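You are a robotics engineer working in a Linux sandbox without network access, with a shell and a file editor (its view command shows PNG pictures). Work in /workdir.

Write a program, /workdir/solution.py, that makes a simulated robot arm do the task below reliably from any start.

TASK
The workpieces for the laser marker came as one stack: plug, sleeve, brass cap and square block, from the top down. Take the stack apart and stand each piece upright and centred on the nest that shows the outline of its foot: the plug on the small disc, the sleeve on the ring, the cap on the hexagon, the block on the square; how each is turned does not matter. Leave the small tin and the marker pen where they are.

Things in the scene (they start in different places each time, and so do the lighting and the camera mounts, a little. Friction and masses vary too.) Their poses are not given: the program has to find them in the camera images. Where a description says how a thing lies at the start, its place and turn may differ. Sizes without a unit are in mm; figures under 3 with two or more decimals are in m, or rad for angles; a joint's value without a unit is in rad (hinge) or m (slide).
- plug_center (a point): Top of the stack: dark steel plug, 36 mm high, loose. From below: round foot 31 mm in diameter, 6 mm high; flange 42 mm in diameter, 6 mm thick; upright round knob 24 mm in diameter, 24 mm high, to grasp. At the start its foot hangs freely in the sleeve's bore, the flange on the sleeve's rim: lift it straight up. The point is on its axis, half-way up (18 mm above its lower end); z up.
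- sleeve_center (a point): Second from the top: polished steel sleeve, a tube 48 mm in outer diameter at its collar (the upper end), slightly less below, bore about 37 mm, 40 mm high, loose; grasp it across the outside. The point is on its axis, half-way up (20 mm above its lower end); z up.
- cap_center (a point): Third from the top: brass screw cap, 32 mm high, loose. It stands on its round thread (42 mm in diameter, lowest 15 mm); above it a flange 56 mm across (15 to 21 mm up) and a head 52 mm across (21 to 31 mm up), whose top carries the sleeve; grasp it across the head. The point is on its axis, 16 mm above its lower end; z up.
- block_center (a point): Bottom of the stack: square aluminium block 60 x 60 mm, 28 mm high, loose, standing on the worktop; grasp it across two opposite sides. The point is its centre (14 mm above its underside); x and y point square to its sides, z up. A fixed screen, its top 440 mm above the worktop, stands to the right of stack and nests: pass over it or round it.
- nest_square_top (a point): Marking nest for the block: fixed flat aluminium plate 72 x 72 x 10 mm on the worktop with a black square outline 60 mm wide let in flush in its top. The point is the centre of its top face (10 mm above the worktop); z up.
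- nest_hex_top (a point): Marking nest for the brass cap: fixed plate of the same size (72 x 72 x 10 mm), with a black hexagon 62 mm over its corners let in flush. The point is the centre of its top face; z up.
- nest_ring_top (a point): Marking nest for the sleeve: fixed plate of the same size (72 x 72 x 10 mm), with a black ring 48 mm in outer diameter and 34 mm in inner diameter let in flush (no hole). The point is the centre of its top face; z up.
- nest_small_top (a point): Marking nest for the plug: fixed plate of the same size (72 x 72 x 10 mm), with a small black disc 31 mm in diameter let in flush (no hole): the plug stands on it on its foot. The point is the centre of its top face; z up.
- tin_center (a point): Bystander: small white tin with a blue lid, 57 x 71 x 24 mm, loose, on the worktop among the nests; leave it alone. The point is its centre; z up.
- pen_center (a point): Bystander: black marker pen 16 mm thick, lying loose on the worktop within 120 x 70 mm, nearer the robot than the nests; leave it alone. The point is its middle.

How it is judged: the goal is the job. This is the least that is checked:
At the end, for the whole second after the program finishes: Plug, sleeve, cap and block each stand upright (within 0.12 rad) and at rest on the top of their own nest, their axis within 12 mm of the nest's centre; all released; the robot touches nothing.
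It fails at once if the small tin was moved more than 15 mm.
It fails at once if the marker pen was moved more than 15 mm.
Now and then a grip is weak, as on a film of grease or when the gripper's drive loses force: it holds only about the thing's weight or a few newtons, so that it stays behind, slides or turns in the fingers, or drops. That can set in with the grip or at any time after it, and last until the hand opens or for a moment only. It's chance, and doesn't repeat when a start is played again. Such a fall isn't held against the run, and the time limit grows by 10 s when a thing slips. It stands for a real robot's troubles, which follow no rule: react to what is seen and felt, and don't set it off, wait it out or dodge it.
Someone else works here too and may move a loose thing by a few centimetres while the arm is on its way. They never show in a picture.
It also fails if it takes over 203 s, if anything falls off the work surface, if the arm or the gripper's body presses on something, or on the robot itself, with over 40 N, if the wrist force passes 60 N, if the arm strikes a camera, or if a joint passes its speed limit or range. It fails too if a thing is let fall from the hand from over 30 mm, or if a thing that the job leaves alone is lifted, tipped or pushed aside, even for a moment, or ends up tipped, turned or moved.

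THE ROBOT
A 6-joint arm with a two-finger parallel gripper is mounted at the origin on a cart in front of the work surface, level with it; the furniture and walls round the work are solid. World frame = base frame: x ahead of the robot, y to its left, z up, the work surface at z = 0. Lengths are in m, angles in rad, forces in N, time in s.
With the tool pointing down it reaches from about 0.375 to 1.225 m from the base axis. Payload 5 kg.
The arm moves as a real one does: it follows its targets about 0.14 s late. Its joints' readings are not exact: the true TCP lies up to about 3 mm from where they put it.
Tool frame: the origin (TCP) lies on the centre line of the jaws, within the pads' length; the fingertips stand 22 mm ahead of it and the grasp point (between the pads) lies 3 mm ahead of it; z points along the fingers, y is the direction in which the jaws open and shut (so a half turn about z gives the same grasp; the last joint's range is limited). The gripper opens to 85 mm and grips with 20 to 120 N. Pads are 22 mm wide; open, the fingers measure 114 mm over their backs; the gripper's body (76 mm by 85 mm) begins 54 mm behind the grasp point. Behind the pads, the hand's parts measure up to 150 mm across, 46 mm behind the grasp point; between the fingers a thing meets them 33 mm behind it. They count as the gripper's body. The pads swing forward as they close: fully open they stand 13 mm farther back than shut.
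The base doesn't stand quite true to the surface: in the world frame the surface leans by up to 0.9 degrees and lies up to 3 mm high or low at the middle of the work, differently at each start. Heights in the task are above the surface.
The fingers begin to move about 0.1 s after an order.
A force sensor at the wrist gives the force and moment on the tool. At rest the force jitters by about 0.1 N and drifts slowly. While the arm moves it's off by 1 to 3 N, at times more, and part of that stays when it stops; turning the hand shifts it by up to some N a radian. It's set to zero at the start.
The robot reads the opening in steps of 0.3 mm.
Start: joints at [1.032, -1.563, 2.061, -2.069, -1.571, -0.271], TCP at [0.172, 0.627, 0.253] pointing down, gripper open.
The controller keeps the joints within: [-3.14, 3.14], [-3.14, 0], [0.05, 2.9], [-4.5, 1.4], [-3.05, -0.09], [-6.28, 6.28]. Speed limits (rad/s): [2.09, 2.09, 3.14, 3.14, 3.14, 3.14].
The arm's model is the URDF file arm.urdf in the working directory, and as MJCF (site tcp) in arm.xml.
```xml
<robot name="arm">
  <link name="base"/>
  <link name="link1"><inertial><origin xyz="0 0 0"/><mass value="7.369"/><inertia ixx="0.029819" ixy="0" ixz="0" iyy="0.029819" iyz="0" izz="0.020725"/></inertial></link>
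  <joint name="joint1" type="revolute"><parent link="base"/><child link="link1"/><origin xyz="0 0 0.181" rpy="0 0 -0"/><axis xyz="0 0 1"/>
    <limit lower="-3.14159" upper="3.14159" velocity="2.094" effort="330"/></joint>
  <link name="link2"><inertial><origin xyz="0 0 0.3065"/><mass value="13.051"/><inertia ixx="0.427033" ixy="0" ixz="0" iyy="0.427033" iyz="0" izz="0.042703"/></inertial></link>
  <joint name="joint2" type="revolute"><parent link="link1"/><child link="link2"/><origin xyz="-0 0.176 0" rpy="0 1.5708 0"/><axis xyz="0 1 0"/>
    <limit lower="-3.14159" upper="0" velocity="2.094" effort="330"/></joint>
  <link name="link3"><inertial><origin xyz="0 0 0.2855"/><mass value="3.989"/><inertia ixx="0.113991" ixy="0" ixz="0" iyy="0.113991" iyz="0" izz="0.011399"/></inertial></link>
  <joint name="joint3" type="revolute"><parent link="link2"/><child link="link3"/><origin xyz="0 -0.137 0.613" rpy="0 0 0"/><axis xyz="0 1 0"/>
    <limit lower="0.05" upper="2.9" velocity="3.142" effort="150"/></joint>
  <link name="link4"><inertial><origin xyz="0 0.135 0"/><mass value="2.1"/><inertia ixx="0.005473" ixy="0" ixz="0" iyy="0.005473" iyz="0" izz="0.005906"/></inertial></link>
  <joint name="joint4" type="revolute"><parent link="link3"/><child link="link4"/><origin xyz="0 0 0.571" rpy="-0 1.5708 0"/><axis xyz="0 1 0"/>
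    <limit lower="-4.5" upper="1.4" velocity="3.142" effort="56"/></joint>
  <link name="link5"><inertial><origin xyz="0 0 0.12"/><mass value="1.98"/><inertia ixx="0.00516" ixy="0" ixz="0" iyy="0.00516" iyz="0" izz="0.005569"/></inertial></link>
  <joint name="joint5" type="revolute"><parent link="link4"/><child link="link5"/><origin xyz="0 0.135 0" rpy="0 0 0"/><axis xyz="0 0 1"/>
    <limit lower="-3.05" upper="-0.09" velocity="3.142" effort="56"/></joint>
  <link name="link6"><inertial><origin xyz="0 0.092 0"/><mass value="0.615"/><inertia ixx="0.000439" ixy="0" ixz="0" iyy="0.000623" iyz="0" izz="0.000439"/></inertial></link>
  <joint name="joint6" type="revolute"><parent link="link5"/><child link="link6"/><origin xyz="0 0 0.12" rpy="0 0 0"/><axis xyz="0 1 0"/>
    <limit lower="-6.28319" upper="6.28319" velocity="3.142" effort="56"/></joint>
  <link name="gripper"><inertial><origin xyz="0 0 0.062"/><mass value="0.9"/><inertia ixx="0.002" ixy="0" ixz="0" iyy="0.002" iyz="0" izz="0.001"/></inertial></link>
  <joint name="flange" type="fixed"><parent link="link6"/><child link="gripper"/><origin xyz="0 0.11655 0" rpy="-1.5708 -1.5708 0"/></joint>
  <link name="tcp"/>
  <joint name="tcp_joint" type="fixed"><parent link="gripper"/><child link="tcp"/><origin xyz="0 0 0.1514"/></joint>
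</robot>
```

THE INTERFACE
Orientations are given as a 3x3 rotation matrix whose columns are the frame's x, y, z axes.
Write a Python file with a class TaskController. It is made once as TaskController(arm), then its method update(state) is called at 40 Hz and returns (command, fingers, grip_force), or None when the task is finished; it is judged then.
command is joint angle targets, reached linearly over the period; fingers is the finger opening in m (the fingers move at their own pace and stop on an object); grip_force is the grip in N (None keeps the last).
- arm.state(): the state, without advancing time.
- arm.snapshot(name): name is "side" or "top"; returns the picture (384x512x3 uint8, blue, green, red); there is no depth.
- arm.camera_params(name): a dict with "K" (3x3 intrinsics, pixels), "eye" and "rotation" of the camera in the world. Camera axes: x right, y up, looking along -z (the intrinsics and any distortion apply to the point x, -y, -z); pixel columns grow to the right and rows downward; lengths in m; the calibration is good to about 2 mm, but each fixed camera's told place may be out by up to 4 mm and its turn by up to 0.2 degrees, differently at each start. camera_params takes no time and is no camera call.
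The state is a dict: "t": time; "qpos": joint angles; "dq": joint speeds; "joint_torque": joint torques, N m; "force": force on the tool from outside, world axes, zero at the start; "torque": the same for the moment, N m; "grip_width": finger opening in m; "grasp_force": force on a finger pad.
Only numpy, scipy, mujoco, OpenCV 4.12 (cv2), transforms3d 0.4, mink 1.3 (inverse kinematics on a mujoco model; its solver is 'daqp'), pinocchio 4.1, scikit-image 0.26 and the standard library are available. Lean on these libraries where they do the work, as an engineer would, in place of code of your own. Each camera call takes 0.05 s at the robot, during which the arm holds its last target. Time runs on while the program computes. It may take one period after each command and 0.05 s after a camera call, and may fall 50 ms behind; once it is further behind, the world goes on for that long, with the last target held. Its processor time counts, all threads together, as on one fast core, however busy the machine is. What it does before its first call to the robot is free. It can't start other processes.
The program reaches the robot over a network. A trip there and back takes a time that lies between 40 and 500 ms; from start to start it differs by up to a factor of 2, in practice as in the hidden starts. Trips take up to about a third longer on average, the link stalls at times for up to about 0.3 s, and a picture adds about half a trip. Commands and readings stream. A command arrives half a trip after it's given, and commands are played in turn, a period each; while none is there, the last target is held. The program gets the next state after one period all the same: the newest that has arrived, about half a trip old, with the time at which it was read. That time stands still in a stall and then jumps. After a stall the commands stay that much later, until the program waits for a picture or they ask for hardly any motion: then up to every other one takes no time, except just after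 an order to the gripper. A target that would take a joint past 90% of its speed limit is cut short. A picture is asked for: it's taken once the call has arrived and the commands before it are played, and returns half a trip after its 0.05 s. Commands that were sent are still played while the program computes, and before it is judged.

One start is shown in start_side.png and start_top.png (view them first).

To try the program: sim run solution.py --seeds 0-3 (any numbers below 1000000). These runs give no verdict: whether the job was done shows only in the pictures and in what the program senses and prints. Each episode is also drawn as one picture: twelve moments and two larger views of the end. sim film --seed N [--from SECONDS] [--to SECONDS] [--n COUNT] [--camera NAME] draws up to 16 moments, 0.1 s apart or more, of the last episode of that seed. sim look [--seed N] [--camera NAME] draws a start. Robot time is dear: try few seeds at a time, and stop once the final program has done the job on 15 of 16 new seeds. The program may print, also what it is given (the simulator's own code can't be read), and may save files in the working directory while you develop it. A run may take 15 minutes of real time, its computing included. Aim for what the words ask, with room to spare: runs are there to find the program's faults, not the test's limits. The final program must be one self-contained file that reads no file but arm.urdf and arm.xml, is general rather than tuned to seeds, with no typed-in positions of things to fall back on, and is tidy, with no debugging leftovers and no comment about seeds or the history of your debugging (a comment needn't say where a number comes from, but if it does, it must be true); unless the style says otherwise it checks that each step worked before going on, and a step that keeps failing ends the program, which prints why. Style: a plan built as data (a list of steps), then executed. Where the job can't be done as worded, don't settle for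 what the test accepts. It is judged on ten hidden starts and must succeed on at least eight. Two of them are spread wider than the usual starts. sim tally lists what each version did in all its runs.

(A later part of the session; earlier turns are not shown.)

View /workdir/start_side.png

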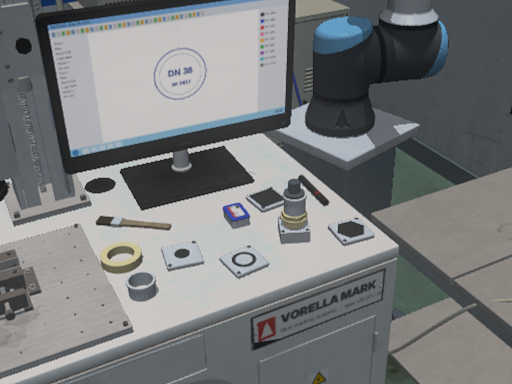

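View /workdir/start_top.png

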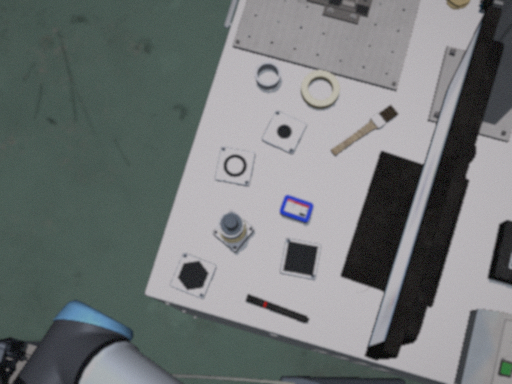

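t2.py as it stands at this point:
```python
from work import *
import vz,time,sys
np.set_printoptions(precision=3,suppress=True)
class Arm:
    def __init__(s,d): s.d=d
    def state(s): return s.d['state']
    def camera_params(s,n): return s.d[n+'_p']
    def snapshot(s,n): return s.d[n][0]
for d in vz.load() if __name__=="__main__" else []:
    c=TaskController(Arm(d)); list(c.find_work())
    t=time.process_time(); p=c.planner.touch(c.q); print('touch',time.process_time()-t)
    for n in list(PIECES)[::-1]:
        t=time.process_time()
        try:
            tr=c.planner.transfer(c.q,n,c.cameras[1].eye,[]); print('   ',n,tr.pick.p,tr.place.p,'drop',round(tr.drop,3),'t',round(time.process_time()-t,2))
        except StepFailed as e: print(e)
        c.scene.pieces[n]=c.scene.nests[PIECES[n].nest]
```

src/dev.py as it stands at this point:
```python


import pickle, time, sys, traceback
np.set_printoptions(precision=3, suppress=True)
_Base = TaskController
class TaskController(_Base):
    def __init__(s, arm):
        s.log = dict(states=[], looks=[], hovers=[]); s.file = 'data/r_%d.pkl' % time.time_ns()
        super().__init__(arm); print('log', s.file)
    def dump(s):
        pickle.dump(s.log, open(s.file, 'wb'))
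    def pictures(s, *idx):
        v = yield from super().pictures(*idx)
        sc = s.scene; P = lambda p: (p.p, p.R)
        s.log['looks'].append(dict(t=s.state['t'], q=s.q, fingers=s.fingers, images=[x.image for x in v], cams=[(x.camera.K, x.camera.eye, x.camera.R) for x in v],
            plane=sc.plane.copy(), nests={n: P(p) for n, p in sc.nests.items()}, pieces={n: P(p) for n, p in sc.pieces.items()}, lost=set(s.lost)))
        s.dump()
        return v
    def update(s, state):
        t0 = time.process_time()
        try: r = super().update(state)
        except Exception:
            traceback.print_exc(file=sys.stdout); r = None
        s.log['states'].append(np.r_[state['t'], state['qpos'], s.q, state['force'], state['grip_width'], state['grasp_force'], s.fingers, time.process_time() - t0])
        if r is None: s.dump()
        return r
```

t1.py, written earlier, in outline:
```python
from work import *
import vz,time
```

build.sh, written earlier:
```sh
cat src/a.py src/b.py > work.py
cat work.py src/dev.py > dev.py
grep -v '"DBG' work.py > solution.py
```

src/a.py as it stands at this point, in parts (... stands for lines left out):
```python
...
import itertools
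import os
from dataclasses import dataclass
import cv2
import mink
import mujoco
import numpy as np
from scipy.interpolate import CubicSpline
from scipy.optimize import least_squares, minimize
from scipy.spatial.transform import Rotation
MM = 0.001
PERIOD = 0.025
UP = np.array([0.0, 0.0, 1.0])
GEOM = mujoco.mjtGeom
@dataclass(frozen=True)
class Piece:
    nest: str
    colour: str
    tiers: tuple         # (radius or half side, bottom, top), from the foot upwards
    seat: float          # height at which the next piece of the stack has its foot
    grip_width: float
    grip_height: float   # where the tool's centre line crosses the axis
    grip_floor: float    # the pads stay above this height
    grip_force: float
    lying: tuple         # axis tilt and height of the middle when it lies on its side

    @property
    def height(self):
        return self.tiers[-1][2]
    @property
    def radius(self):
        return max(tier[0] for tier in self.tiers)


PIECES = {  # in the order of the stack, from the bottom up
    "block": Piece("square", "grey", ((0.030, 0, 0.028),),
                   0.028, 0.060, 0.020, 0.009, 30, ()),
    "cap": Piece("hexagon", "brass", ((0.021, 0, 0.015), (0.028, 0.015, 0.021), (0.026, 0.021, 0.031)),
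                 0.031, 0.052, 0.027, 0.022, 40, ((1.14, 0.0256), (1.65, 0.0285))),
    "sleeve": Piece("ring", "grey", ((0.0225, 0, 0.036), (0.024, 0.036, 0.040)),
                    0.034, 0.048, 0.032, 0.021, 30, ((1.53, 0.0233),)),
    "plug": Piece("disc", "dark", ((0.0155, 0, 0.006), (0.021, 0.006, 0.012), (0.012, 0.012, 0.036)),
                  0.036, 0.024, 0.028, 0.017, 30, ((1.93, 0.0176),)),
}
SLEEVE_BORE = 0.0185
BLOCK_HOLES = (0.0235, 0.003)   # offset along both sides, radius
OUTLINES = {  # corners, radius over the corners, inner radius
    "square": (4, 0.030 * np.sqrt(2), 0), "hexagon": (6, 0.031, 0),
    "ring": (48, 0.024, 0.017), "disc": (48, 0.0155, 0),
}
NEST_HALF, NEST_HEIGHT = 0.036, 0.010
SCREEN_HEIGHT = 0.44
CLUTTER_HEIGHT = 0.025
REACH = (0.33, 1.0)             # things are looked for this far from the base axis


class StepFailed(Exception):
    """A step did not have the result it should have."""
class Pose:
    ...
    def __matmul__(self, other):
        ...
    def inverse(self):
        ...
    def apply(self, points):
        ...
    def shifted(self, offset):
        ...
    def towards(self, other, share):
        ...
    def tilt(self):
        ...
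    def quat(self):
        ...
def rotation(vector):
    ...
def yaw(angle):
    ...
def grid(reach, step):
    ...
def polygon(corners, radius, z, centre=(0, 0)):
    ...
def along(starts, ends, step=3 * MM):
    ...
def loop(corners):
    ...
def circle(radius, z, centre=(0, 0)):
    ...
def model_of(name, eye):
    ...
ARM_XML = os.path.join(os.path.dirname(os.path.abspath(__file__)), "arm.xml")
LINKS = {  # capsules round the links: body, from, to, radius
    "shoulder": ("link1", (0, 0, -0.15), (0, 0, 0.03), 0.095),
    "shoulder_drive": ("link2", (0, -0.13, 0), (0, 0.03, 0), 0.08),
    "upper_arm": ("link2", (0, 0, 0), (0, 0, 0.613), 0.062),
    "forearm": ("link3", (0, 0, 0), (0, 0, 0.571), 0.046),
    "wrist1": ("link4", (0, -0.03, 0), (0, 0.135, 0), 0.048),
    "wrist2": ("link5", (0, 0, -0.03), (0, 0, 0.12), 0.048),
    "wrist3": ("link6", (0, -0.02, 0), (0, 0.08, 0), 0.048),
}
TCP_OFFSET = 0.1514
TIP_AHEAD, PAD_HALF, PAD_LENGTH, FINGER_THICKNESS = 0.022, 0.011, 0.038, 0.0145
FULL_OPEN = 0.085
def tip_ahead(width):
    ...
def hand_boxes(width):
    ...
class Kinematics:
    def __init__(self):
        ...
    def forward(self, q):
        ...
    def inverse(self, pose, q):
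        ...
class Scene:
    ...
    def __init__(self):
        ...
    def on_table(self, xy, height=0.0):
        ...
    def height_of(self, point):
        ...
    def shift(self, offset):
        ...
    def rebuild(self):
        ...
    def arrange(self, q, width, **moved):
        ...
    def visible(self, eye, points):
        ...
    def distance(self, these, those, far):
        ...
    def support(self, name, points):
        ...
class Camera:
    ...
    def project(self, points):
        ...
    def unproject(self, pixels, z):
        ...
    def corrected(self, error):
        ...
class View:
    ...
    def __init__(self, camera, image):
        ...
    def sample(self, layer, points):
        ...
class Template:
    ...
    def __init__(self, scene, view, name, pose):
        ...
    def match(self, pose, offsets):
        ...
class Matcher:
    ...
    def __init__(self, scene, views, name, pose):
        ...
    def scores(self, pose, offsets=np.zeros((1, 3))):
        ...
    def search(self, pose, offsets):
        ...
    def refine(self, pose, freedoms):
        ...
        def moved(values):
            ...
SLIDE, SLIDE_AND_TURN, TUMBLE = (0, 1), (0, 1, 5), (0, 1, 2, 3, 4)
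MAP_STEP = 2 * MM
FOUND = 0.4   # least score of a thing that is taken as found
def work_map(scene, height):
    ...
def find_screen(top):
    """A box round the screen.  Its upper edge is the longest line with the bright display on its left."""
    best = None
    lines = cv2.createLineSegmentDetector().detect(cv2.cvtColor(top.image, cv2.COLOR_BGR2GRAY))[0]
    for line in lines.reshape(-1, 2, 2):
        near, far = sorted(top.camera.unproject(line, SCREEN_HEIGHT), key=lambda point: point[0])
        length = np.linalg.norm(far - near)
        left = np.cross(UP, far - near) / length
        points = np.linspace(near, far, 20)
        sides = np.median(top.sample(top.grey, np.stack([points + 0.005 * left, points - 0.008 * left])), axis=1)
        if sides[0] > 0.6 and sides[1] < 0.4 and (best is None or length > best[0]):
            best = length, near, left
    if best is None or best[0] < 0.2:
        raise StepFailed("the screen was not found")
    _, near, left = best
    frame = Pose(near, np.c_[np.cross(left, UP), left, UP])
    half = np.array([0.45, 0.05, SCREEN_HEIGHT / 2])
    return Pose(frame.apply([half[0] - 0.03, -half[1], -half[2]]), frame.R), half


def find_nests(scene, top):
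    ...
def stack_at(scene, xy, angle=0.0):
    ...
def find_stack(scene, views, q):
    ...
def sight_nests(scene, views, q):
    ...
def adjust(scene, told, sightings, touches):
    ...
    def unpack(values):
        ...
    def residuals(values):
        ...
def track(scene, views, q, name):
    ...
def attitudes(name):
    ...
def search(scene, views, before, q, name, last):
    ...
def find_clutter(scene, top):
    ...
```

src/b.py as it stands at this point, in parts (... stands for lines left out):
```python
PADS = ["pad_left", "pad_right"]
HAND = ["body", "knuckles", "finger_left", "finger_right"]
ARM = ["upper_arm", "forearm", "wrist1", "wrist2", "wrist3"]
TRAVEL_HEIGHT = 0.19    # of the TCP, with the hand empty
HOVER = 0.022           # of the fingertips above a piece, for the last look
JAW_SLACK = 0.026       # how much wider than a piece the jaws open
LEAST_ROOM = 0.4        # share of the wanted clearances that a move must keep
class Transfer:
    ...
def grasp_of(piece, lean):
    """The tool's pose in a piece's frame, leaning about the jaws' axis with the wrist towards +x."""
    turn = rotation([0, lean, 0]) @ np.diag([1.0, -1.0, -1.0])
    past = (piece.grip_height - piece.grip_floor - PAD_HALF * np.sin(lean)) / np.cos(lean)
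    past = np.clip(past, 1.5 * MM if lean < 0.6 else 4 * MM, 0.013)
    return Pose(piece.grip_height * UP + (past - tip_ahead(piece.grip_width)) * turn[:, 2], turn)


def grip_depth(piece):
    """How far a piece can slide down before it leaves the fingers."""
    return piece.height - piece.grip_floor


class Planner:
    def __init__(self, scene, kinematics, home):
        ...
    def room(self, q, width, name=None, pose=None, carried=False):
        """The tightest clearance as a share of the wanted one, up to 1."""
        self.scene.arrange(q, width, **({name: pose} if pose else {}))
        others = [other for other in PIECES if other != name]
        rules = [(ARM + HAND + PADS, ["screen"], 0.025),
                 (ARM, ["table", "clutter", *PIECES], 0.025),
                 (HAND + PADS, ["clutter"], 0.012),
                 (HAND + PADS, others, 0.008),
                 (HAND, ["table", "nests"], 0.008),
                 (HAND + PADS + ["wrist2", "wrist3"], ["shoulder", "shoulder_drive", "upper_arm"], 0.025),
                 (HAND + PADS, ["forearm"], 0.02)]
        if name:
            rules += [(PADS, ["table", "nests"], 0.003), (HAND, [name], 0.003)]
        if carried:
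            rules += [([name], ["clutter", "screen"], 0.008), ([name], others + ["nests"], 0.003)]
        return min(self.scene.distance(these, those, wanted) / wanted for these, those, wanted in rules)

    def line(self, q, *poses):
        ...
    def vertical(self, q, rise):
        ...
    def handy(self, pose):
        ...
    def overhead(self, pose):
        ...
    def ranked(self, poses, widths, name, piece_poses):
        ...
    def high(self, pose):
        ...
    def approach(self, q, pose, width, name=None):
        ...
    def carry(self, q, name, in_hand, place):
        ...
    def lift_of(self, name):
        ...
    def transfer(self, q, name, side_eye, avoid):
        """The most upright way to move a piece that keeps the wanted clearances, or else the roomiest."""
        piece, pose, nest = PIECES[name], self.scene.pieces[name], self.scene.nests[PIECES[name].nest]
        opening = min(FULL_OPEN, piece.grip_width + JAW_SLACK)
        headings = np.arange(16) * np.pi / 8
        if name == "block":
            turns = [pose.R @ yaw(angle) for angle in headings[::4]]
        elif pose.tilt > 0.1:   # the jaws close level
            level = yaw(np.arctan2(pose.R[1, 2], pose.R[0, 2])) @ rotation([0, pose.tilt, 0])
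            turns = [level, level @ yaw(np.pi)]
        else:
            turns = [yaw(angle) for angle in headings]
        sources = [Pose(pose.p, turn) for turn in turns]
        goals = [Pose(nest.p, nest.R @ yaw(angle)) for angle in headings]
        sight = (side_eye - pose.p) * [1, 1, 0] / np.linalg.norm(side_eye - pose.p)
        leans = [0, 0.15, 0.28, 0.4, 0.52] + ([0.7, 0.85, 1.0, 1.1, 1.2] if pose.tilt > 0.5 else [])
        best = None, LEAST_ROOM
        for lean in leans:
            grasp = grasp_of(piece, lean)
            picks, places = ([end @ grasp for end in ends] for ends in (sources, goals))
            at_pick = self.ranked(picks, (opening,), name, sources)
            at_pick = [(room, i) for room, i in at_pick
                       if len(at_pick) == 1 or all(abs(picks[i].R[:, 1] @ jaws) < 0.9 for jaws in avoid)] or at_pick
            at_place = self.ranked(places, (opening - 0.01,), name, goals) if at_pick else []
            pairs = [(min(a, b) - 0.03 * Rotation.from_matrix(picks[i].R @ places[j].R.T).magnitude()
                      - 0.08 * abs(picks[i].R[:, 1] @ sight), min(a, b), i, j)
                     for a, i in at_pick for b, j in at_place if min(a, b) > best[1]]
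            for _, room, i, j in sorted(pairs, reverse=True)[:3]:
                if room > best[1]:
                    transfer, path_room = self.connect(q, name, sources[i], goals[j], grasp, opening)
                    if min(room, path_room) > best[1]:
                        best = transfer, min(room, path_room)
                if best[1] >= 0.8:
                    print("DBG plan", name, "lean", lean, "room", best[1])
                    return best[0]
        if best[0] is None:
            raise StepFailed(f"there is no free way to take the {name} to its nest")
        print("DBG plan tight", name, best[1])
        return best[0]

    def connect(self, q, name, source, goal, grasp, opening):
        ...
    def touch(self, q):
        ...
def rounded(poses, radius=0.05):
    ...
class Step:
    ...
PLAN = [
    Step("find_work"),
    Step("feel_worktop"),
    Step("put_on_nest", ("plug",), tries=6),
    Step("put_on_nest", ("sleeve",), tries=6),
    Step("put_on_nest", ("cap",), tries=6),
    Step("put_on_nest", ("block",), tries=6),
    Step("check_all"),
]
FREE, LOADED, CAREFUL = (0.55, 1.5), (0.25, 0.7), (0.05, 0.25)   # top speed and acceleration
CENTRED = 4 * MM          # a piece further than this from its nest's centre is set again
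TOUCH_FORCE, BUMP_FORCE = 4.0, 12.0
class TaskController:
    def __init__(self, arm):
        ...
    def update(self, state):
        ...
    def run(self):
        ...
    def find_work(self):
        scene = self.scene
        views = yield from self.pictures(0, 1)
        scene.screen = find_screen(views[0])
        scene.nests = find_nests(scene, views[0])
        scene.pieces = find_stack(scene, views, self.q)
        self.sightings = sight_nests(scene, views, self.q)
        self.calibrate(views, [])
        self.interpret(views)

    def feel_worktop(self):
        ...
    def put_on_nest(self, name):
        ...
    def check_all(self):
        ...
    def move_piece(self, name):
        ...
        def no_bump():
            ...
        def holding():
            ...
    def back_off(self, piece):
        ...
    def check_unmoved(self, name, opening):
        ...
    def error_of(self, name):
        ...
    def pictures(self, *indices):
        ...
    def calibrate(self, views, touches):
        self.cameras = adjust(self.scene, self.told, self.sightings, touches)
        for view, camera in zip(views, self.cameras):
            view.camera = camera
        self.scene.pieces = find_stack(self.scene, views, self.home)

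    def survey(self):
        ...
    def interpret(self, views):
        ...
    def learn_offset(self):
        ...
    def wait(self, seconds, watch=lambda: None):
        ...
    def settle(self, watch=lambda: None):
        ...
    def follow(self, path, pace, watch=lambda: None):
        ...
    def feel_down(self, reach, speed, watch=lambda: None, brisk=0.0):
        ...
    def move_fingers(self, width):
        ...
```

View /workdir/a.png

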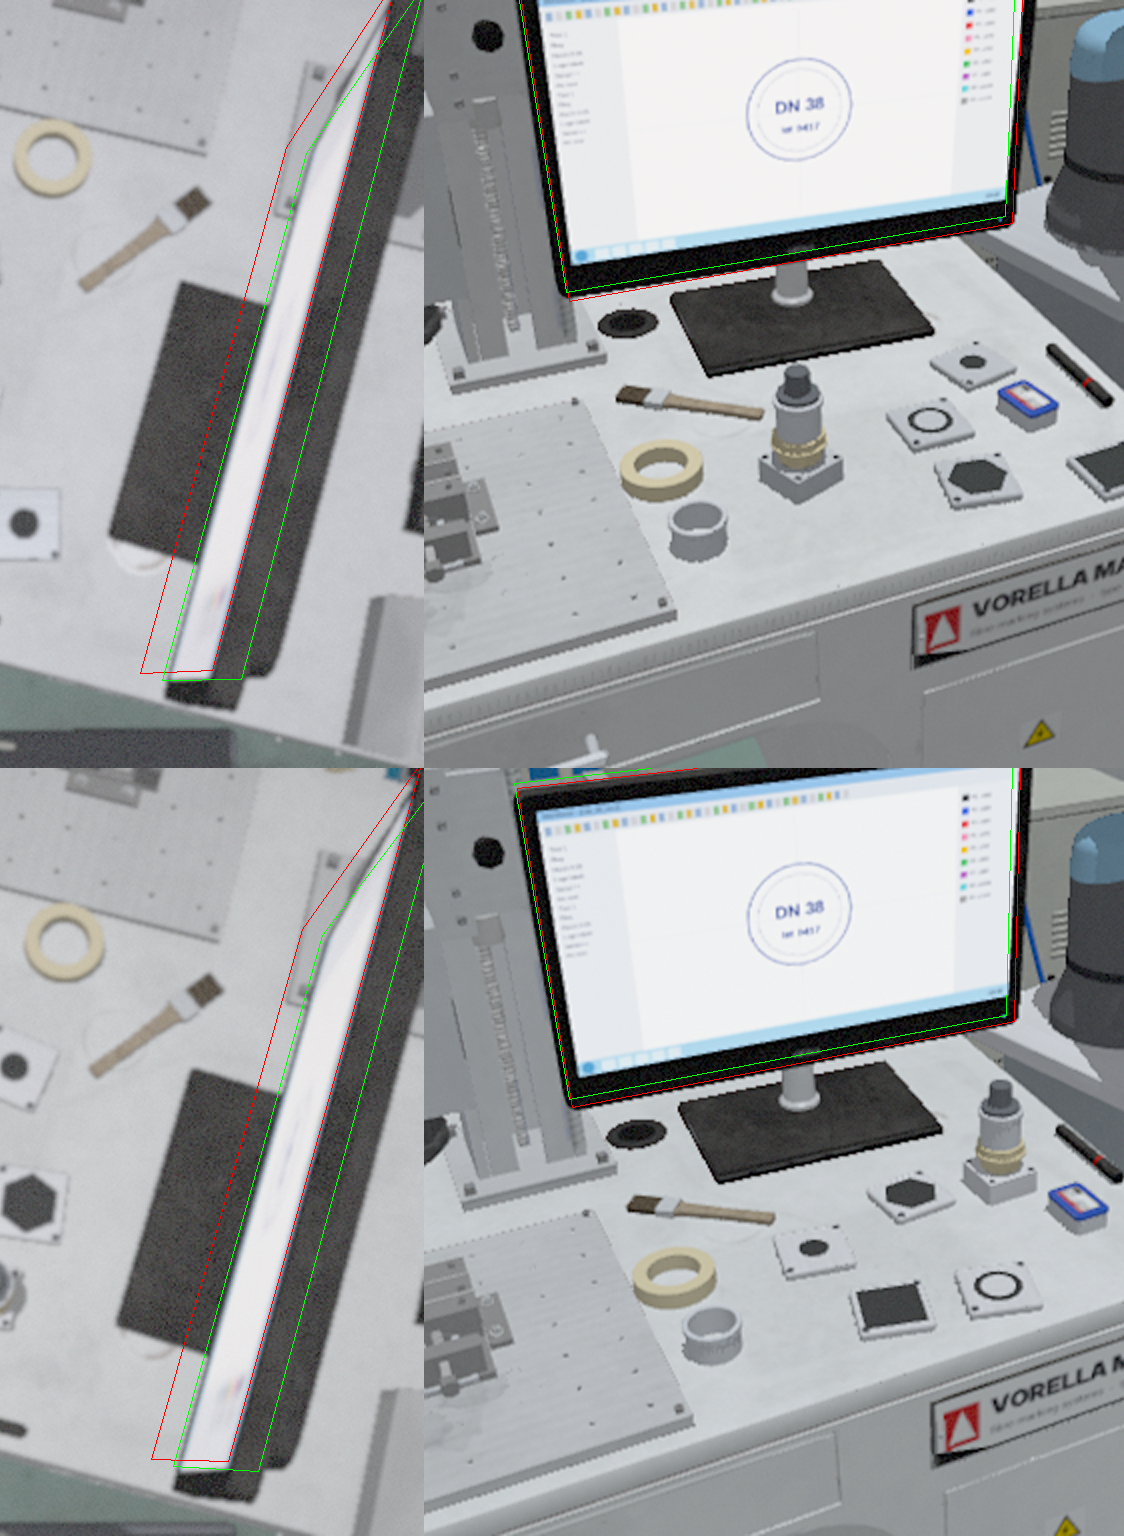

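```bash
cd /workdir; python - <<'E'
s=open('src/a.py').read()
s=s.replace("    grip_height: float   # where the tool's centre line crosses the axis\n","")
s=s.replace("0.060, 0.020, 0.009","0.060, 0.009").replace("0.052, 0.027, 0.022,","0.052, 0.0225,").replace("0.048, 0.032, 0.021","0.048, 0.021").replace("0.024, 0.028, 0.017","0.024, 0.017")
s=s.replace("unproject(line, SCREEN_HEIGHT)","unproject(line, SCREEN_HEIGHT - BEZEL)").replace("SCREEN_HEIGHT = 0.44","SCREEN_HEIGHT, BEZEL = 0.44, 0.02")
s=s.replace("-half[1], -half[2]]","-half[1], BEZEL - half[2]]")
open('src/a.py','w').write(s)
s=open('src/b.py').read()
a=s.index("    past = (piece.grip_h"); b=s.index("def grip_depth")
s=s[:a]+'''    past_axis = min(9 * MM, 0.2 * piece.grip_width)
    crossing = piece.grip_floor + PAD_HALF * np.sin(lean) + past_axis * np.cos(lean)
    return Pose(crossing * UP + (past_axis - tip_ahead(piece.grip_width)) * turn[:, 2], turn)


'''+s[b:]
s=s.replace("[0, 0.15, 0.28, 0.4, 0.52] + ([0.7, 0.85, 1.0, 1.1, 1.2]","[0, 0.15, 0.28, 0.4, 0.52, 0.65, 0.8] + ([0.95, 1.1, 1.2]")
s=s.replace('["screen"], 0.025)','["screen"], 0.02)')
s=s.replace("        scene.screen = find_screen(views[0])\n","").replace("        self.scene.pieces = find_stack(self.scene, views, self.home)","        self.scene.screen = find_screen(views[0])\n        self.scene.pieces = find_stack(self.scene, views, self.home)")
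open('src/b.py','w').write(s)
E
sh build.sh; OMP_NUM_THREADS=1 python t2.py | grep -v seen | grep -v '^   '; sim run dev.py --seeds 1
```

```text
touch 0.11682117799999947
DBG plan plug lean 0 room 1.0
DBG plan sleeve lean 0.28 room 1.0
DBG plan cap lean 0.65 room 1.0
DBG plan block lean 0.4 room 1.0
touch 0.1435798410000011
DBG plan plug lean 0.65 room 1.0
DBG plan sleeve lean 0.28 room 1.0
DBG plan cap lean 0 room 0.9938718107613826
DBG plan block lean 0.15 room 1.0
touch 0.11548421200000192
DBG plan plug lean 0 room 1.0
DBG plan sleeve lean 0.28 room 1.0
DBG plan cap lean 0.28 room 1.0
DBG plan block lean 0 room 1.0
touch 0.12354109800000046
DBG plan plug lean 0.28 room 0.8674099127664238
DBG plan sleeve lean 0.4 room 1.0
DBG plan cap lean 0.4 room 0.9408787099025672
DBG plan block lean 0.4 room 0.9209192109960712
touch 0.12400744700000388
DBG plan plug lean 0.15 room 1.0
DBG plan sleeve lean 0 room 0.9897594842675432
DBG plan cap lean 0.15 room 1.0
DBG plan block lean 0.52 room 1.0
touch 0.5220949099999999
DBG plan plug lean 0.15 room 1.0
DBG plan sleeve lean 0 room 1.0
DBG plan cap lean 0.52 room 1.0
DBG plan block lean 0.4 room 1.0
seed 1: ran (89.38 s, 3.67 s of it while the program computed)
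  peaks (forces smoothed over 0.04 s; joint_speed as a share of its limit): {'wrist_N': 46.04, 'joint_speed': 0.69}
  printed:
    log data/r_1799217267134563825.pkl
    DBG seen block [449.1 361.2   0.9] 0.0 0.4
    DBG seen cap [451.3 362.1  28.9] 0.0 0.22
    DBG seen sleeve [447.8 361.5  59.9] 0.0 0.52
    DBG seen plug [451.2 361.   93.9] 0.0 0.48
    DBG touch 0.0008138203755955441
    DBG seen block [449.4 361.4   1.7] 0.0 0.4
    DBG seen cap [451.3 362.   29.7] 0.0 0.22
    DBG seen sleeve [448.  361.7  60.7] 0.0 0.52
    DBG seen plug [451.3 361.3  94.7] 0.0 0.48
    DBG plan plug lean 0 room 1.0
    DBG hover block [0.63 0.5  0.51 0.5 ]
    DBG hover cap [0.48 0.27 0.21 0.24]
    DBG hover sleeve [0.34 0.51 0.38 0.38]
    DBG hover plug [0.5  0.45 0.32 0.31]
    DBG grip plug 0.022659000000000002 29.35323209152557 [-0.384  0.263  1.472]
    DBG lifted 0.022659000000000002 [-0.175  0.139 -1.244]
    DBG landed 0.0008401949532034214 0.022659000000000002
    DBG seen block [449.4 361.4   1.7] 0.0 0.38
    DBG seen cap [452.4 362.9  29.7] 0.0 0.21
    DBG seen sleeve [449.2 361.9  60.7] 0.0 0.54
    DBG seen plug [543.8 328.9  10.7] 0.0 0.53
    DBG offset plug [-0.3  0.5] [ 0.4 -0.4  0. ] [0.707 0.707] [0.707 0.707]
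    25.3 s: the plug is seen 0.6 mm from its nest's centre.
    DBG plan sleeve lean 0.28 room 1.0
    DBG hover block [0.62 0.5  0.42 0.42]
    DBG hover cap [0.48 0.27 0.13 0.18]
    DBG hover sleeve [0.53 0.52 0.29 0.29]
    DBG hover plug [0.55 0.62 0.62 0.6 ]
    DBG grip sleeve 0.045864 30.040421466110274 [-0.833  0.019  4.354]
    DBG lifted 0.045864 [-0.009 -0.214 -1.158]
    DBG landed 0.00017039361263641167 0.045864
    DBG seen block [449.8 361.    1.7] 0.0 0.35
    DBG seen cap [451.8 362.6  29.7] 0.0 0.43
    DBG seen sleeve [634.1 177.4   9.9] 0.0 0.45
    DBG seen plug [544.1 328.5  10.7] 0.0 0.54
    DBG offset sleeve [-1.4  0.5] [ 0.4 -0.4  0. ] [0.707 0.707] [0.707 0.707]
    42.4 s: the sleeve is seen 1.5 mm from its nest's centre.
    DBG plan cap lean 0.65 room 1.0
    DBG hover block [0.63 0.53 0.43 0.43]
    DBG hover cap [0.53 0.37 0.23 0.23]
    DBG hover plug [0.55 0.62 0.62 0.6 ]
    DBG grip cap 0.04804800000000001 39.82959508895874 [-0.605  2.381  8.607]
    DBG lifted 0.047775000000000005 [ 0.351  0.267 -2.747]
    DBG landed -8.522584836337388e-05 0.047775000000000005
    DBG seen block [450.9 361.    1.7] 0.0 0.46
    DBG seen cap [490.7 122.   11.4] 0.0 0.43
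    DBG seen sleeve [634.6 176.9   9.9] 0.0 0.46
    DBG seen plug [544.5 328.1  10.7] 0.0 0.54
    DBG offset cap [-2.  -4.1] [-0.7 -0.1  0. ] [0.707 0.707] [0.5   0.866]
    57.4 s: the cap is seen 4.6 mm from its nest's centre.
    57.4 s, put_on_nest cap: it does not stand centred on its nest
    DBG plan cap lean 0.65 room 1.0
    DBG hover cap [0.53 0.4  0.24 0.24]
    DBG grip cap 0.04914 39.90569472312927 [-0.954  1.977  9.309]
    DBG lifted 0.048867 [-0.13   0.179 -2.685]
    DBG landed 0.00030536657790621036 0.048867
    DBG seen block [450.  360.8   1.7] 0.0 0.46
    DBG seen cap [493.6 126.4  11.4] 0.0 0.41
    DBG seen sleeve [633.9 176.8   9.9] 0.0 0.45
    DBG seen plug [543.8 328.   10.7] 0.0 0.54
    DBG offset cap [1.7 0.3] [-0.6 -0.4  0. ] [0.707 0.707] [0.5   0.866]
    72.0 s: the cap is seen 1.7 mm from its nest's centre.
    DBG plan block lean 0.4 room 1.0
    DBG hover block [0.79 0.53 0.39 0.39]
    DBG hover plug [0.55 0.62 0.62 0.6 ]
    DBG grip block 0.059241 31.66554093360901 [-0.448  0.342  5.66 ]
    DBG lifted 0.059241 [ 0.397  0.033 -2.53 ]
    DBG landed -8.886093086090535e-05 0.059241
    DBG seen block [396.2 248.4  12.3] 0.0 0.36
    DBG seen cap [493.  125.8  11.4] 0.0 0.41
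    DBG seen sleeve [633.2 176.4   9.9] 0.0 0.45
    DBG seen plug [543.1 327.5  10.7] 0.0 0.54
    DBG offset block [0.7 0.4] [-0.3 -0.2  0. ] [0.476 0.88 ] [0.383 0.924]
    87.6 s: the block is seen 0.8 mm from its nest's centre.
    Done after 87.6 s.
seed 1 drawn, picture: /workdir/pics/film_7_1.png
1 run
```

View /workdir/pics/film_7_1.png

```bash
cd /workdir; cat > rv.py <<'E'
from work import *
from t1 import draw
import pickle,glob,sys
np.set_printoptions(precision=3,suppress=True,linewidth=200)
def logs(): return sorted(glob.glob('data/r_*'))
def L(f): return pickle.load(open(f,'rb'))
def restore(l,nxt=None):
    sc=Scene(); s=nxt or l; sc.plane=s['plane']; sc.nests={n:Pose(*p) for n,p in s['nests'].items()}; sc.pieces={n:Pose(*p) for n,p in s['pieces'].items()}
    sc.rebuild(); cams=s['cams'] if len(s['cams'])==len(l['cams']) else l['cams']
    return sc,[View(Camera(*c),im) for c,im in zip(cams,l['images'])]
def overlay(sc,v,q,w,centre,S=6,size=(56,70),dots=True):
    im=cv2.resize(v.image,None,fx=S,fy=S,interpolation=cv2.INTER_CUBIC); sc.arrange(q,w)
    for n,p in sc.pieces.items():
        t=Template(sc,v,n,p)
        if dots:
          for u in v.camera.project(p.apply(t.points)): cv2.circle(im,tuple(((u+.5)*S-.5).round().astype(int)),1,(0,0,255),-1)
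    u=(v.camera.project(centre)*S)
    return cv2.getRectSubPix(im,(size[0]*S,size[1]*S),tuple(map(float,u.round())))
E
python - <<'E'
from rv import *
g=L(logs()[-1]); S=np.array(g['states']); k=Kinematics()
z=np.array([k.forward(s[1:7]).p[2] for s in S]); zc=np.array([k.forward(s[7:13]).p[2] for s in S])
f=np.linalg.norm(S[:,13:16],axis=1)
last=-100
for i in np.flatnonzero(f>12):
    if i-last>60:
        print('--');last=i
        for j in range(i-8,i+26,2): print(np.r_[S[j,0],z[j]*1e3,zc[j]*1e3,S[j,13:16],S[j,16]*1e3,S[j,17]])
ls=g['looks']; R=[]
l=ls[-1]; sc,vs=restore(l)
for n in PIECES: sc.pieces[n]=track(sc,vs,l['q'],n)[0]
R.append(np.hstack([overlay(sc,v,l['q'],.085,sc.pieces[n].p+.015*UP,size=(42,46),dots=False) for v in vs for n in PIECES]))
R.append(np.hstack([overlay(sc,v,l['q'],.085,sc.pieces[n].p+.015*UP,size=(42,46)) for v in vs for n in PIECES]))
H=[]
for l,n in zip([l for l in ls if len(l['images'])==1],['plug','sleeve','cap','cap','block']):
    sc,vs=restore(l); H.append(overlay(sc,vs[0],l['q'],l['fingers'],sc.pieces[n].p+.04*UP,S=4,size=(100,130)))
H=np.hstack(H); R.append(np.pad(H,((0,0),(0,2016-H.shape[1]),(0,0))))
cv2.imwrite('a.png',np.vstack(R))
E
```

View /workdir/a.png

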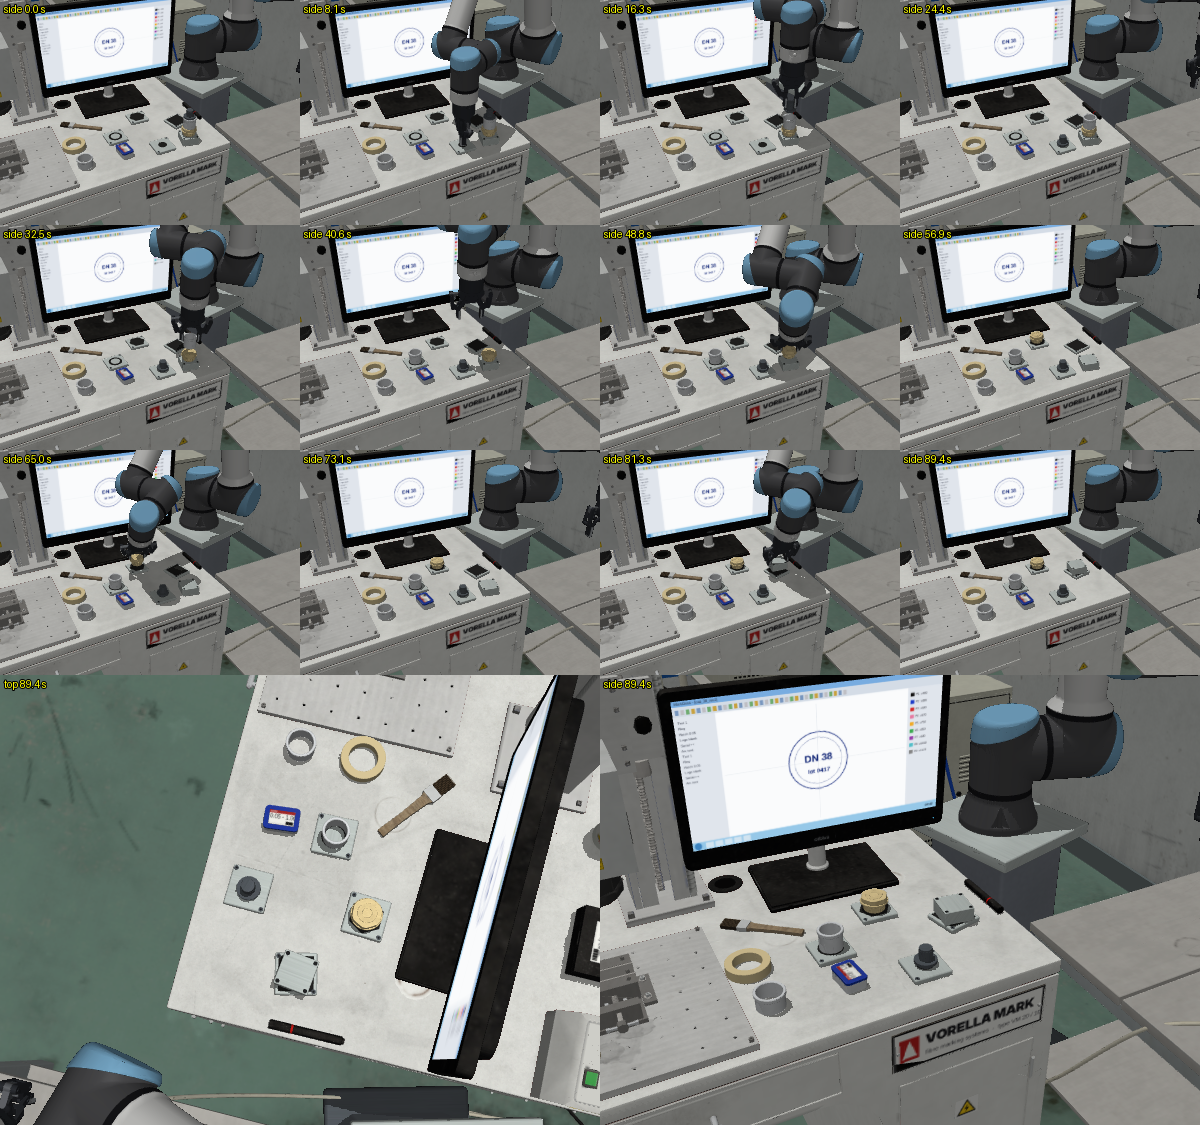

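```text
--
[ 8.258 33.126 31.842  0.225  0.821  0.214  0.     0.   ]
[ 8.283 33.049 31.692  0.084  0.989  0.337  0.     0.   ]
[ 8.333 32.898 31.542  0.251  0.757  0.294  0.     0.   ]
[ 8.383 32.763 31.392 -0.99   0.463  3.802  0.     1.668]
[ 8.458 32.671 32.731 -5.649 -1.141 12.381 -0.     6.031]
[ 8.508 32.635 32.731 -8.239 -2.185 17.575 -0.     8.593]
[  8.558  32.596  32.731 -11.005  -3.191  22.672   0.     11.161]
[  8.608  32.557  32.731 -13.64   -3.963  27.94    0.     13.757]
[ 9.108 32.789 33.884 -1.401  0.192  3.003  0.     1.386]
[ 9.158 32.778 37.335 -1.438  0.301  3.055  0.     1.378]
[ 9.208 32.782 43.059 -1.561  0.282  3.061  0.     1.372]
[ 9.25  32.779 51.015 -1.347  0.421  3.028  0.     1.371]
[ 9.292 32.779 61.145 -1.6    0.53   3.009  0.     1.371]
[ 9.3   32.781 73.376 -1.417  0.345  3.163  0.     1.373]
[ 9.35  32.78  87.622 -1.4    0.279  2.915  0.     1.345]
[  9.45   33.754 103.778  -0.029   1.154  -0.789   4.641   0.   ]
[  9.492  35.509 121.725   0.038   1.225  -1.812  10.92    0.   ]
--
[21.308 50.588 48.944 -0.362 -0.382  0.49  22.659 29.558]
[21.358 50.491 50.491 -0.948 -0.515  4.044 22.659 29.866]
[21.408 50.43  50.491 -1.294 -0.832  6.853 22.659 30.108]
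[21.458 50.375 50.491 -1.842 -0.684  9.688 22.659 30.357]
[21.508 50.324 50.491 -2.225 -0.908 11.91  22.659 30.609]
[21.55  50.275 50.491 -2.37  -0.726 14.509 22.659 30.824]
[21.6   50.228 50.491 -2.854 -1.307 17.042 22.659 31.086]
[21.658 50.179 50.491 -3.086 -1.111 20.418 22.659 31.394]
[21.717 50.356 50.491  0.149  0.733  8.46  22.659 30.227]
[21.758 50.467 50.491  0.599  0.352  3.32  22.659 29.765]
[21.775 50.484 50.491  0.796  0.165  2.511 22.659 29.71 ]
[21.825 50.526 50.491  0.417  0.281  1.857 22.659 29.619]
[21.883 50.546 50.491  0.175  0.222  1.1   22.659 29.578]
[21.967 50.482 50.491 -0.32   0.048 -0.053 25.935  0.   ]
[22.008 50.481 50.491 -0.185  0.017 -0.025 28.119  0.   ]
[22.058 50.486 50.491 -0.399  0.006 -0.08  30.576  0.   ]
[22.108 50.489 50.491 -0.26   0.072 -0.051 31.395  0.   ]
--
[37.95  52.68  50.96  -0.775  0.596  2.284 45.864 31.087]
[38.    52.589 52.629 -0.989  0.521  4.715 45.864 31.283]
[38.05  52.512 52.629 -1.349  0.569  7.308 45.864 31.471]
[38.1   52.448 52.629 -1.916  0.453  9.823 45.864 31.659]
[38.158 52.37  52.629 -2.564  0.509 12.917 45.864 31.879]
[38.2   52.316 52.629 -2.466  0.519 14.983 45.864 32.042]
[38.242 52.269 52.629 -2.865  0.373 17.194 45.864 32.206]
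[38.308 52.269 52.629 -2.633  0.149 16.956 45.864 32.191]
[38.358 52.485 52.629  0.85  -0.884  6.439 45.864 31.368]
[38.4   52.611 52.629  0.787 -0.389  2.855 45.864 31.14 ]
[38.442 52.659 52.629  0.524  0.236  1.947 45.864 31.069]
[38.458 52.679 52.629  0.538  0.178  1.753 45.864 31.054]
[38.508 52.695 52.629  0.562 -0.108  1.281 45.864 31.029]
[38.592 52.62  52.629  0.115  0.07   0.111 49.14   0.   ]
[38.6   52.621 52.629  0.036  0.142  0.129 49.14   0.   ]
[38.65  52.619 52.629  0.124  0.139  0.214 51.597  0.   ]
[38.75  52.628 52.629  0.238  0.054  0.195 56.238  0.   ]
--
[47.158 73.62  73.619  0.046  0.081  0.425 58.695  0.   ]
[47.217 73.617 73.619 -0.104  0.068  0.467 55.692  0.   ]
[47.275 73.621 73.619 -0.987  1.397  1.31  52.689  0.702]
[47.325 73.639 73.619  0.46   1.276  5.77  50.505  8.896]
[47.367 73.825 73.619  0.053  2.649 14.222 48.594 32.817]
[47.417 74.016 73.619 -0.779  2.262  9.534 48.048 39.807]
[47.475 74.029 73.619 -0.656  2.317  9.233 48.048 39.82 ]
[47.508 74.03  73.619 -0.546  2.266  9.141 48.048 39.823]
[47.558 74.025 73.619 -0.514  2.395  8.978 48.048 39.827]
[47.608 74.031 73.918 -0.598  2.245  9.012 48.048 39.83 ]
[47.658 74.033 74.789 -0.589  2.293  9.196 48.048 39.831]
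[47.7   74.033 76.155 -0.627  2.391  9.066 48.048 39.832]
[47.758 74.03  77.895 -0.687  2.282  9.053 48.048 39.836]
[47.808 74.031 79.856 -0.598  2.358  9.206 48.048 39.838]
[47.875 74.028 81.863 -0.607  2.435  9.148 48.048 39.84 ]
[47.9   74.031 83.738 -0.62   2.267  9.034 48.048 39.839]
[47.95  74.078 85.313 -0.013  1.96   6.719 48.048 40.112]
--
[53.017 55.631 53.868 -0.033  0.483 -2.068 47.775 41.442]
[53.092 55.331 53.668 -0.355  0.918  0.809 47.775 41.663]
[53.167 55.186 55.274 -1.385  0.717  6.849 47.775 42.591]
[53.217 55.117 55.274 -2.157  0.884 10.475 47.775 43.119]
[53.25  55.066 55.274 -2.582  1.105 12.989 47.775 43.466]
[53.308 54.98  55.274 -3.382  1.155 17.533 47.775 44.067]
[53.358 54.912 55.274 -4.158  1.022 21.059 47.775 44.579]
[53.4   54.85  55.274 -4.983  1.289 24.366 47.775 45.002]
[53.45  54.822 55.274 -4.827  1.316 25.402 47.775 45.338]
[53.525 55.135 55.274  0.765 -0.968  6.086 47.775 43.002]
[53.558 55.218 55.274  1.14   0.075  2.9   47.775 42.391]
[53.608 55.265 55.274  0.677  0.225  1.523 47.775 42.049]
[53.642 55.283 55.274  0.552  0.194  0.807 47.775 41.954]
[53.692 55.291 55.274  0.578  0.437  0.575 47.775 41.888]
[53.758 55.208 55.274 -0.53   0.439 -1.893 50.505  5.3  ]
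[53.783 55.186 55.274 -0.292  0.092  0.185 51.597  0.016]
[53.783 55.186 55.274 -0.292  0.092  0.185 51.597  0.016]
--
[62.667 55.361 55.359  0.115  0.102  0.469 58.695  0.   ]
[62.7   55.356 55.359  0.057  0.067  0.405 56.784  0.   ]
[62.75  55.362 55.359  0.061  0.099  0.308 54.327  0.   ]
[62.825 55.373 55.359  0.292  1.929  7.491 50.778  9.555]
[62.85  55.472 55.359 -0.537  3.308 14.564 49.686 27.311]
[62.9   55.672 55.359 -1.342  2.128 10.385 49.14  39.833]
[62.983 55.685 55.359 -1.078  2.005  9.555 49.14  39.894]
[62.983 55.685 55.359 -1.078  2.005  9.555 49.14  39.894]
[63.025 55.683 55.359 -0.879  1.887  9.588 49.14  39.899]
[63.125 55.688 55.434 -0.894  1.945  9.579 49.14  39.906]
[63.183 55.688 56.026 -1.092  1.931  9.597 49.14  39.909]
[63.225 55.684 57.156 -1.035  2.026  9.54  49.14  39.911]
[63.25  55.684 58.726 -0.841  1.915  9.596 49.14  39.912]
[63.3   55.684 60.597 -0.91   1.942  9.565 49.14  39.912]
[63.375 55.683 62.603 -0.929  1.845  9.529 49.14  39.912]
[63.425 55.687 64.566 -0.916  1.963  9.581 49.14  39.911]
[63.467 55.699 66.311 -0.779  1.9    8.541 49.14  39.991]
--
[67.633 55.939 54.345 -0.269  0.276 -2.407 48.867 41.569]
[67.683 55.741 54.145 -0.357 -0.038 -1.662 48.867 41.599]
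[67.733 55.63  55.665 -1.305  0.707  5.024 48.867 42.183]
[67.775 55.569 55.665 -2.037  0.7    8.38  48.867 42.495]
[67.825 55.503 55.665 -2.675  0.977 12.404 48.867 42.864]
[67.85  55.472 55.665 -2.72   0.987 14.462 48.867 43.048]
[67.9   55.404 55.665 -3.731  1.112 18.387 48.867 43.413]
[67.975 55.31  55.665 -5.009  1.127 24.436 48.867 43.96 ]
[68.033 55.31  55.665 -4.479  1.351 23.734 48.867 44.021]
[68.075 55.481 55.665 -0.697 -0.705 11.498 48.867 42.918]
[68.125 55.623 55.665  1.548 -0.296  3.524 48.867 42.112]
[68.183 55.667 55.665  1.142  0.447  1.699 48.867 41.901]
[68.233 55.684 55.665  0.941  0.393  0.967 48.867 41.843]
[68.283 55.654 55.665  0.237  0.55  -2.414 49.959 22.623]
[68.325 55.593 55.665  0.076  0.662  0.018 52.143  0.   ]
[68.375 55.633 55.665  0.282  0.528  0.274 54.327  0.   ]
[68.433 55.656 55.665  0.249  0.42   0.321 57.057  0.   ]
--
[76.992 30.516 30.517  0.     0.014  0.138 70.434  0.   ]
[77.042 30.516 30.517  0.111  0.086  0.23  67.977  0.   ]
[77.117 30.518 30.517 -0.07   0.041  0.086 64.155  0.   ]
[77.158 30.52  30.517  0.191  0.002  0.242 61.971  0.   ]
[77.208 30.539 30.517 -3.157  1.453 20.514 59.787 15.526]
[77.217 30.602 30.517 -0.211  0.197  8.475 59.514 19.845]
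[77.267 30.747 30.517 -0.675  0.496  5.975 59.241 31.744]
[77.35  30.746 30.517 -0.516  0.604  5.809 59.241 31.665]
[77.417 30.749 30.578 -0.569  0.537  5.803 59.241 31.666]
[77.442 30.748 31.067 -0.452  0.504  5.717 59.241 31.666]
[77.475 30.745 32.025 -0.412  0.477  5.845 59.241 31.667]
[77.525 30.746 33.412 -0.584  0.515  5.819 59.241 31.666]
[77.575 30.75  35.172 -0.431  0.449  5.906 59.241 31.667]
[77.667 30.744 37.232 -0.554  0.42   5.863 59.241 31.666]
[77.7   30.75  39.509 -0.493  0.472  5.681 59.241 31.666]
[77.75  30.78  41.909  0.722  0.869  2.094 59.241 31.661]
[77.8   30.886 44.334 -0.087  0.059 -3.095 59.241 32.775]
--
[83.608 41.963 39.567 -0.064  0.544 -2.669 59.241 32.784]
[83.758 41.364 39.367  0.227  0.337 -2.581 59.241 32.785]
[83.808 41.163 39.167  0.001  0.601 -2.487 59.241 32.785]
[83.858 41.053 41.076 -1.86   0.249  7.282 59.241 33.821]
[83.9   41.026 41.076 -2.727 -0.341 11.721 59.241 34.271]
[83.95  40.984 41.076 -3.728 -0.402 17.456 59.241 34.871]
[84.017 40.931 41.076 -4.733 -0.787 25.045 59.241 35.66 ]
[84.067 40.892 41.076 -5.5   -0.906 30.84  59.241 36.254]
[84.117 40.849 41.076 -6.467 -1.057 35.728 59.241 36.84 ]
[84.158 40.818 41.076 -7.201 -0.846 40.527 59.241 37.334]
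[84.2   40.783 41.076 -8.015 -1.08  44.993 59.241 37.829]
[84.25  40.795 41.076 -7.735 -1.03  44.989 59.241 37.916]
[84.283 40.946 41.076  0.852 -0.714 19.852 59.241 35.19 ]
[84.333 41.068 41.076  1.649  0.207  5.078 59.241 33.649]
[84.417 41.091 41.076  1.029  0.22   1.554 59.241 33.232]
[84.458 41.046 41.076 -0.278 -0.106  0.169 60.879  0.   ]
[84.508 41.039 41.076  0.061  0.424  0.127 63.336  0.   ]
```

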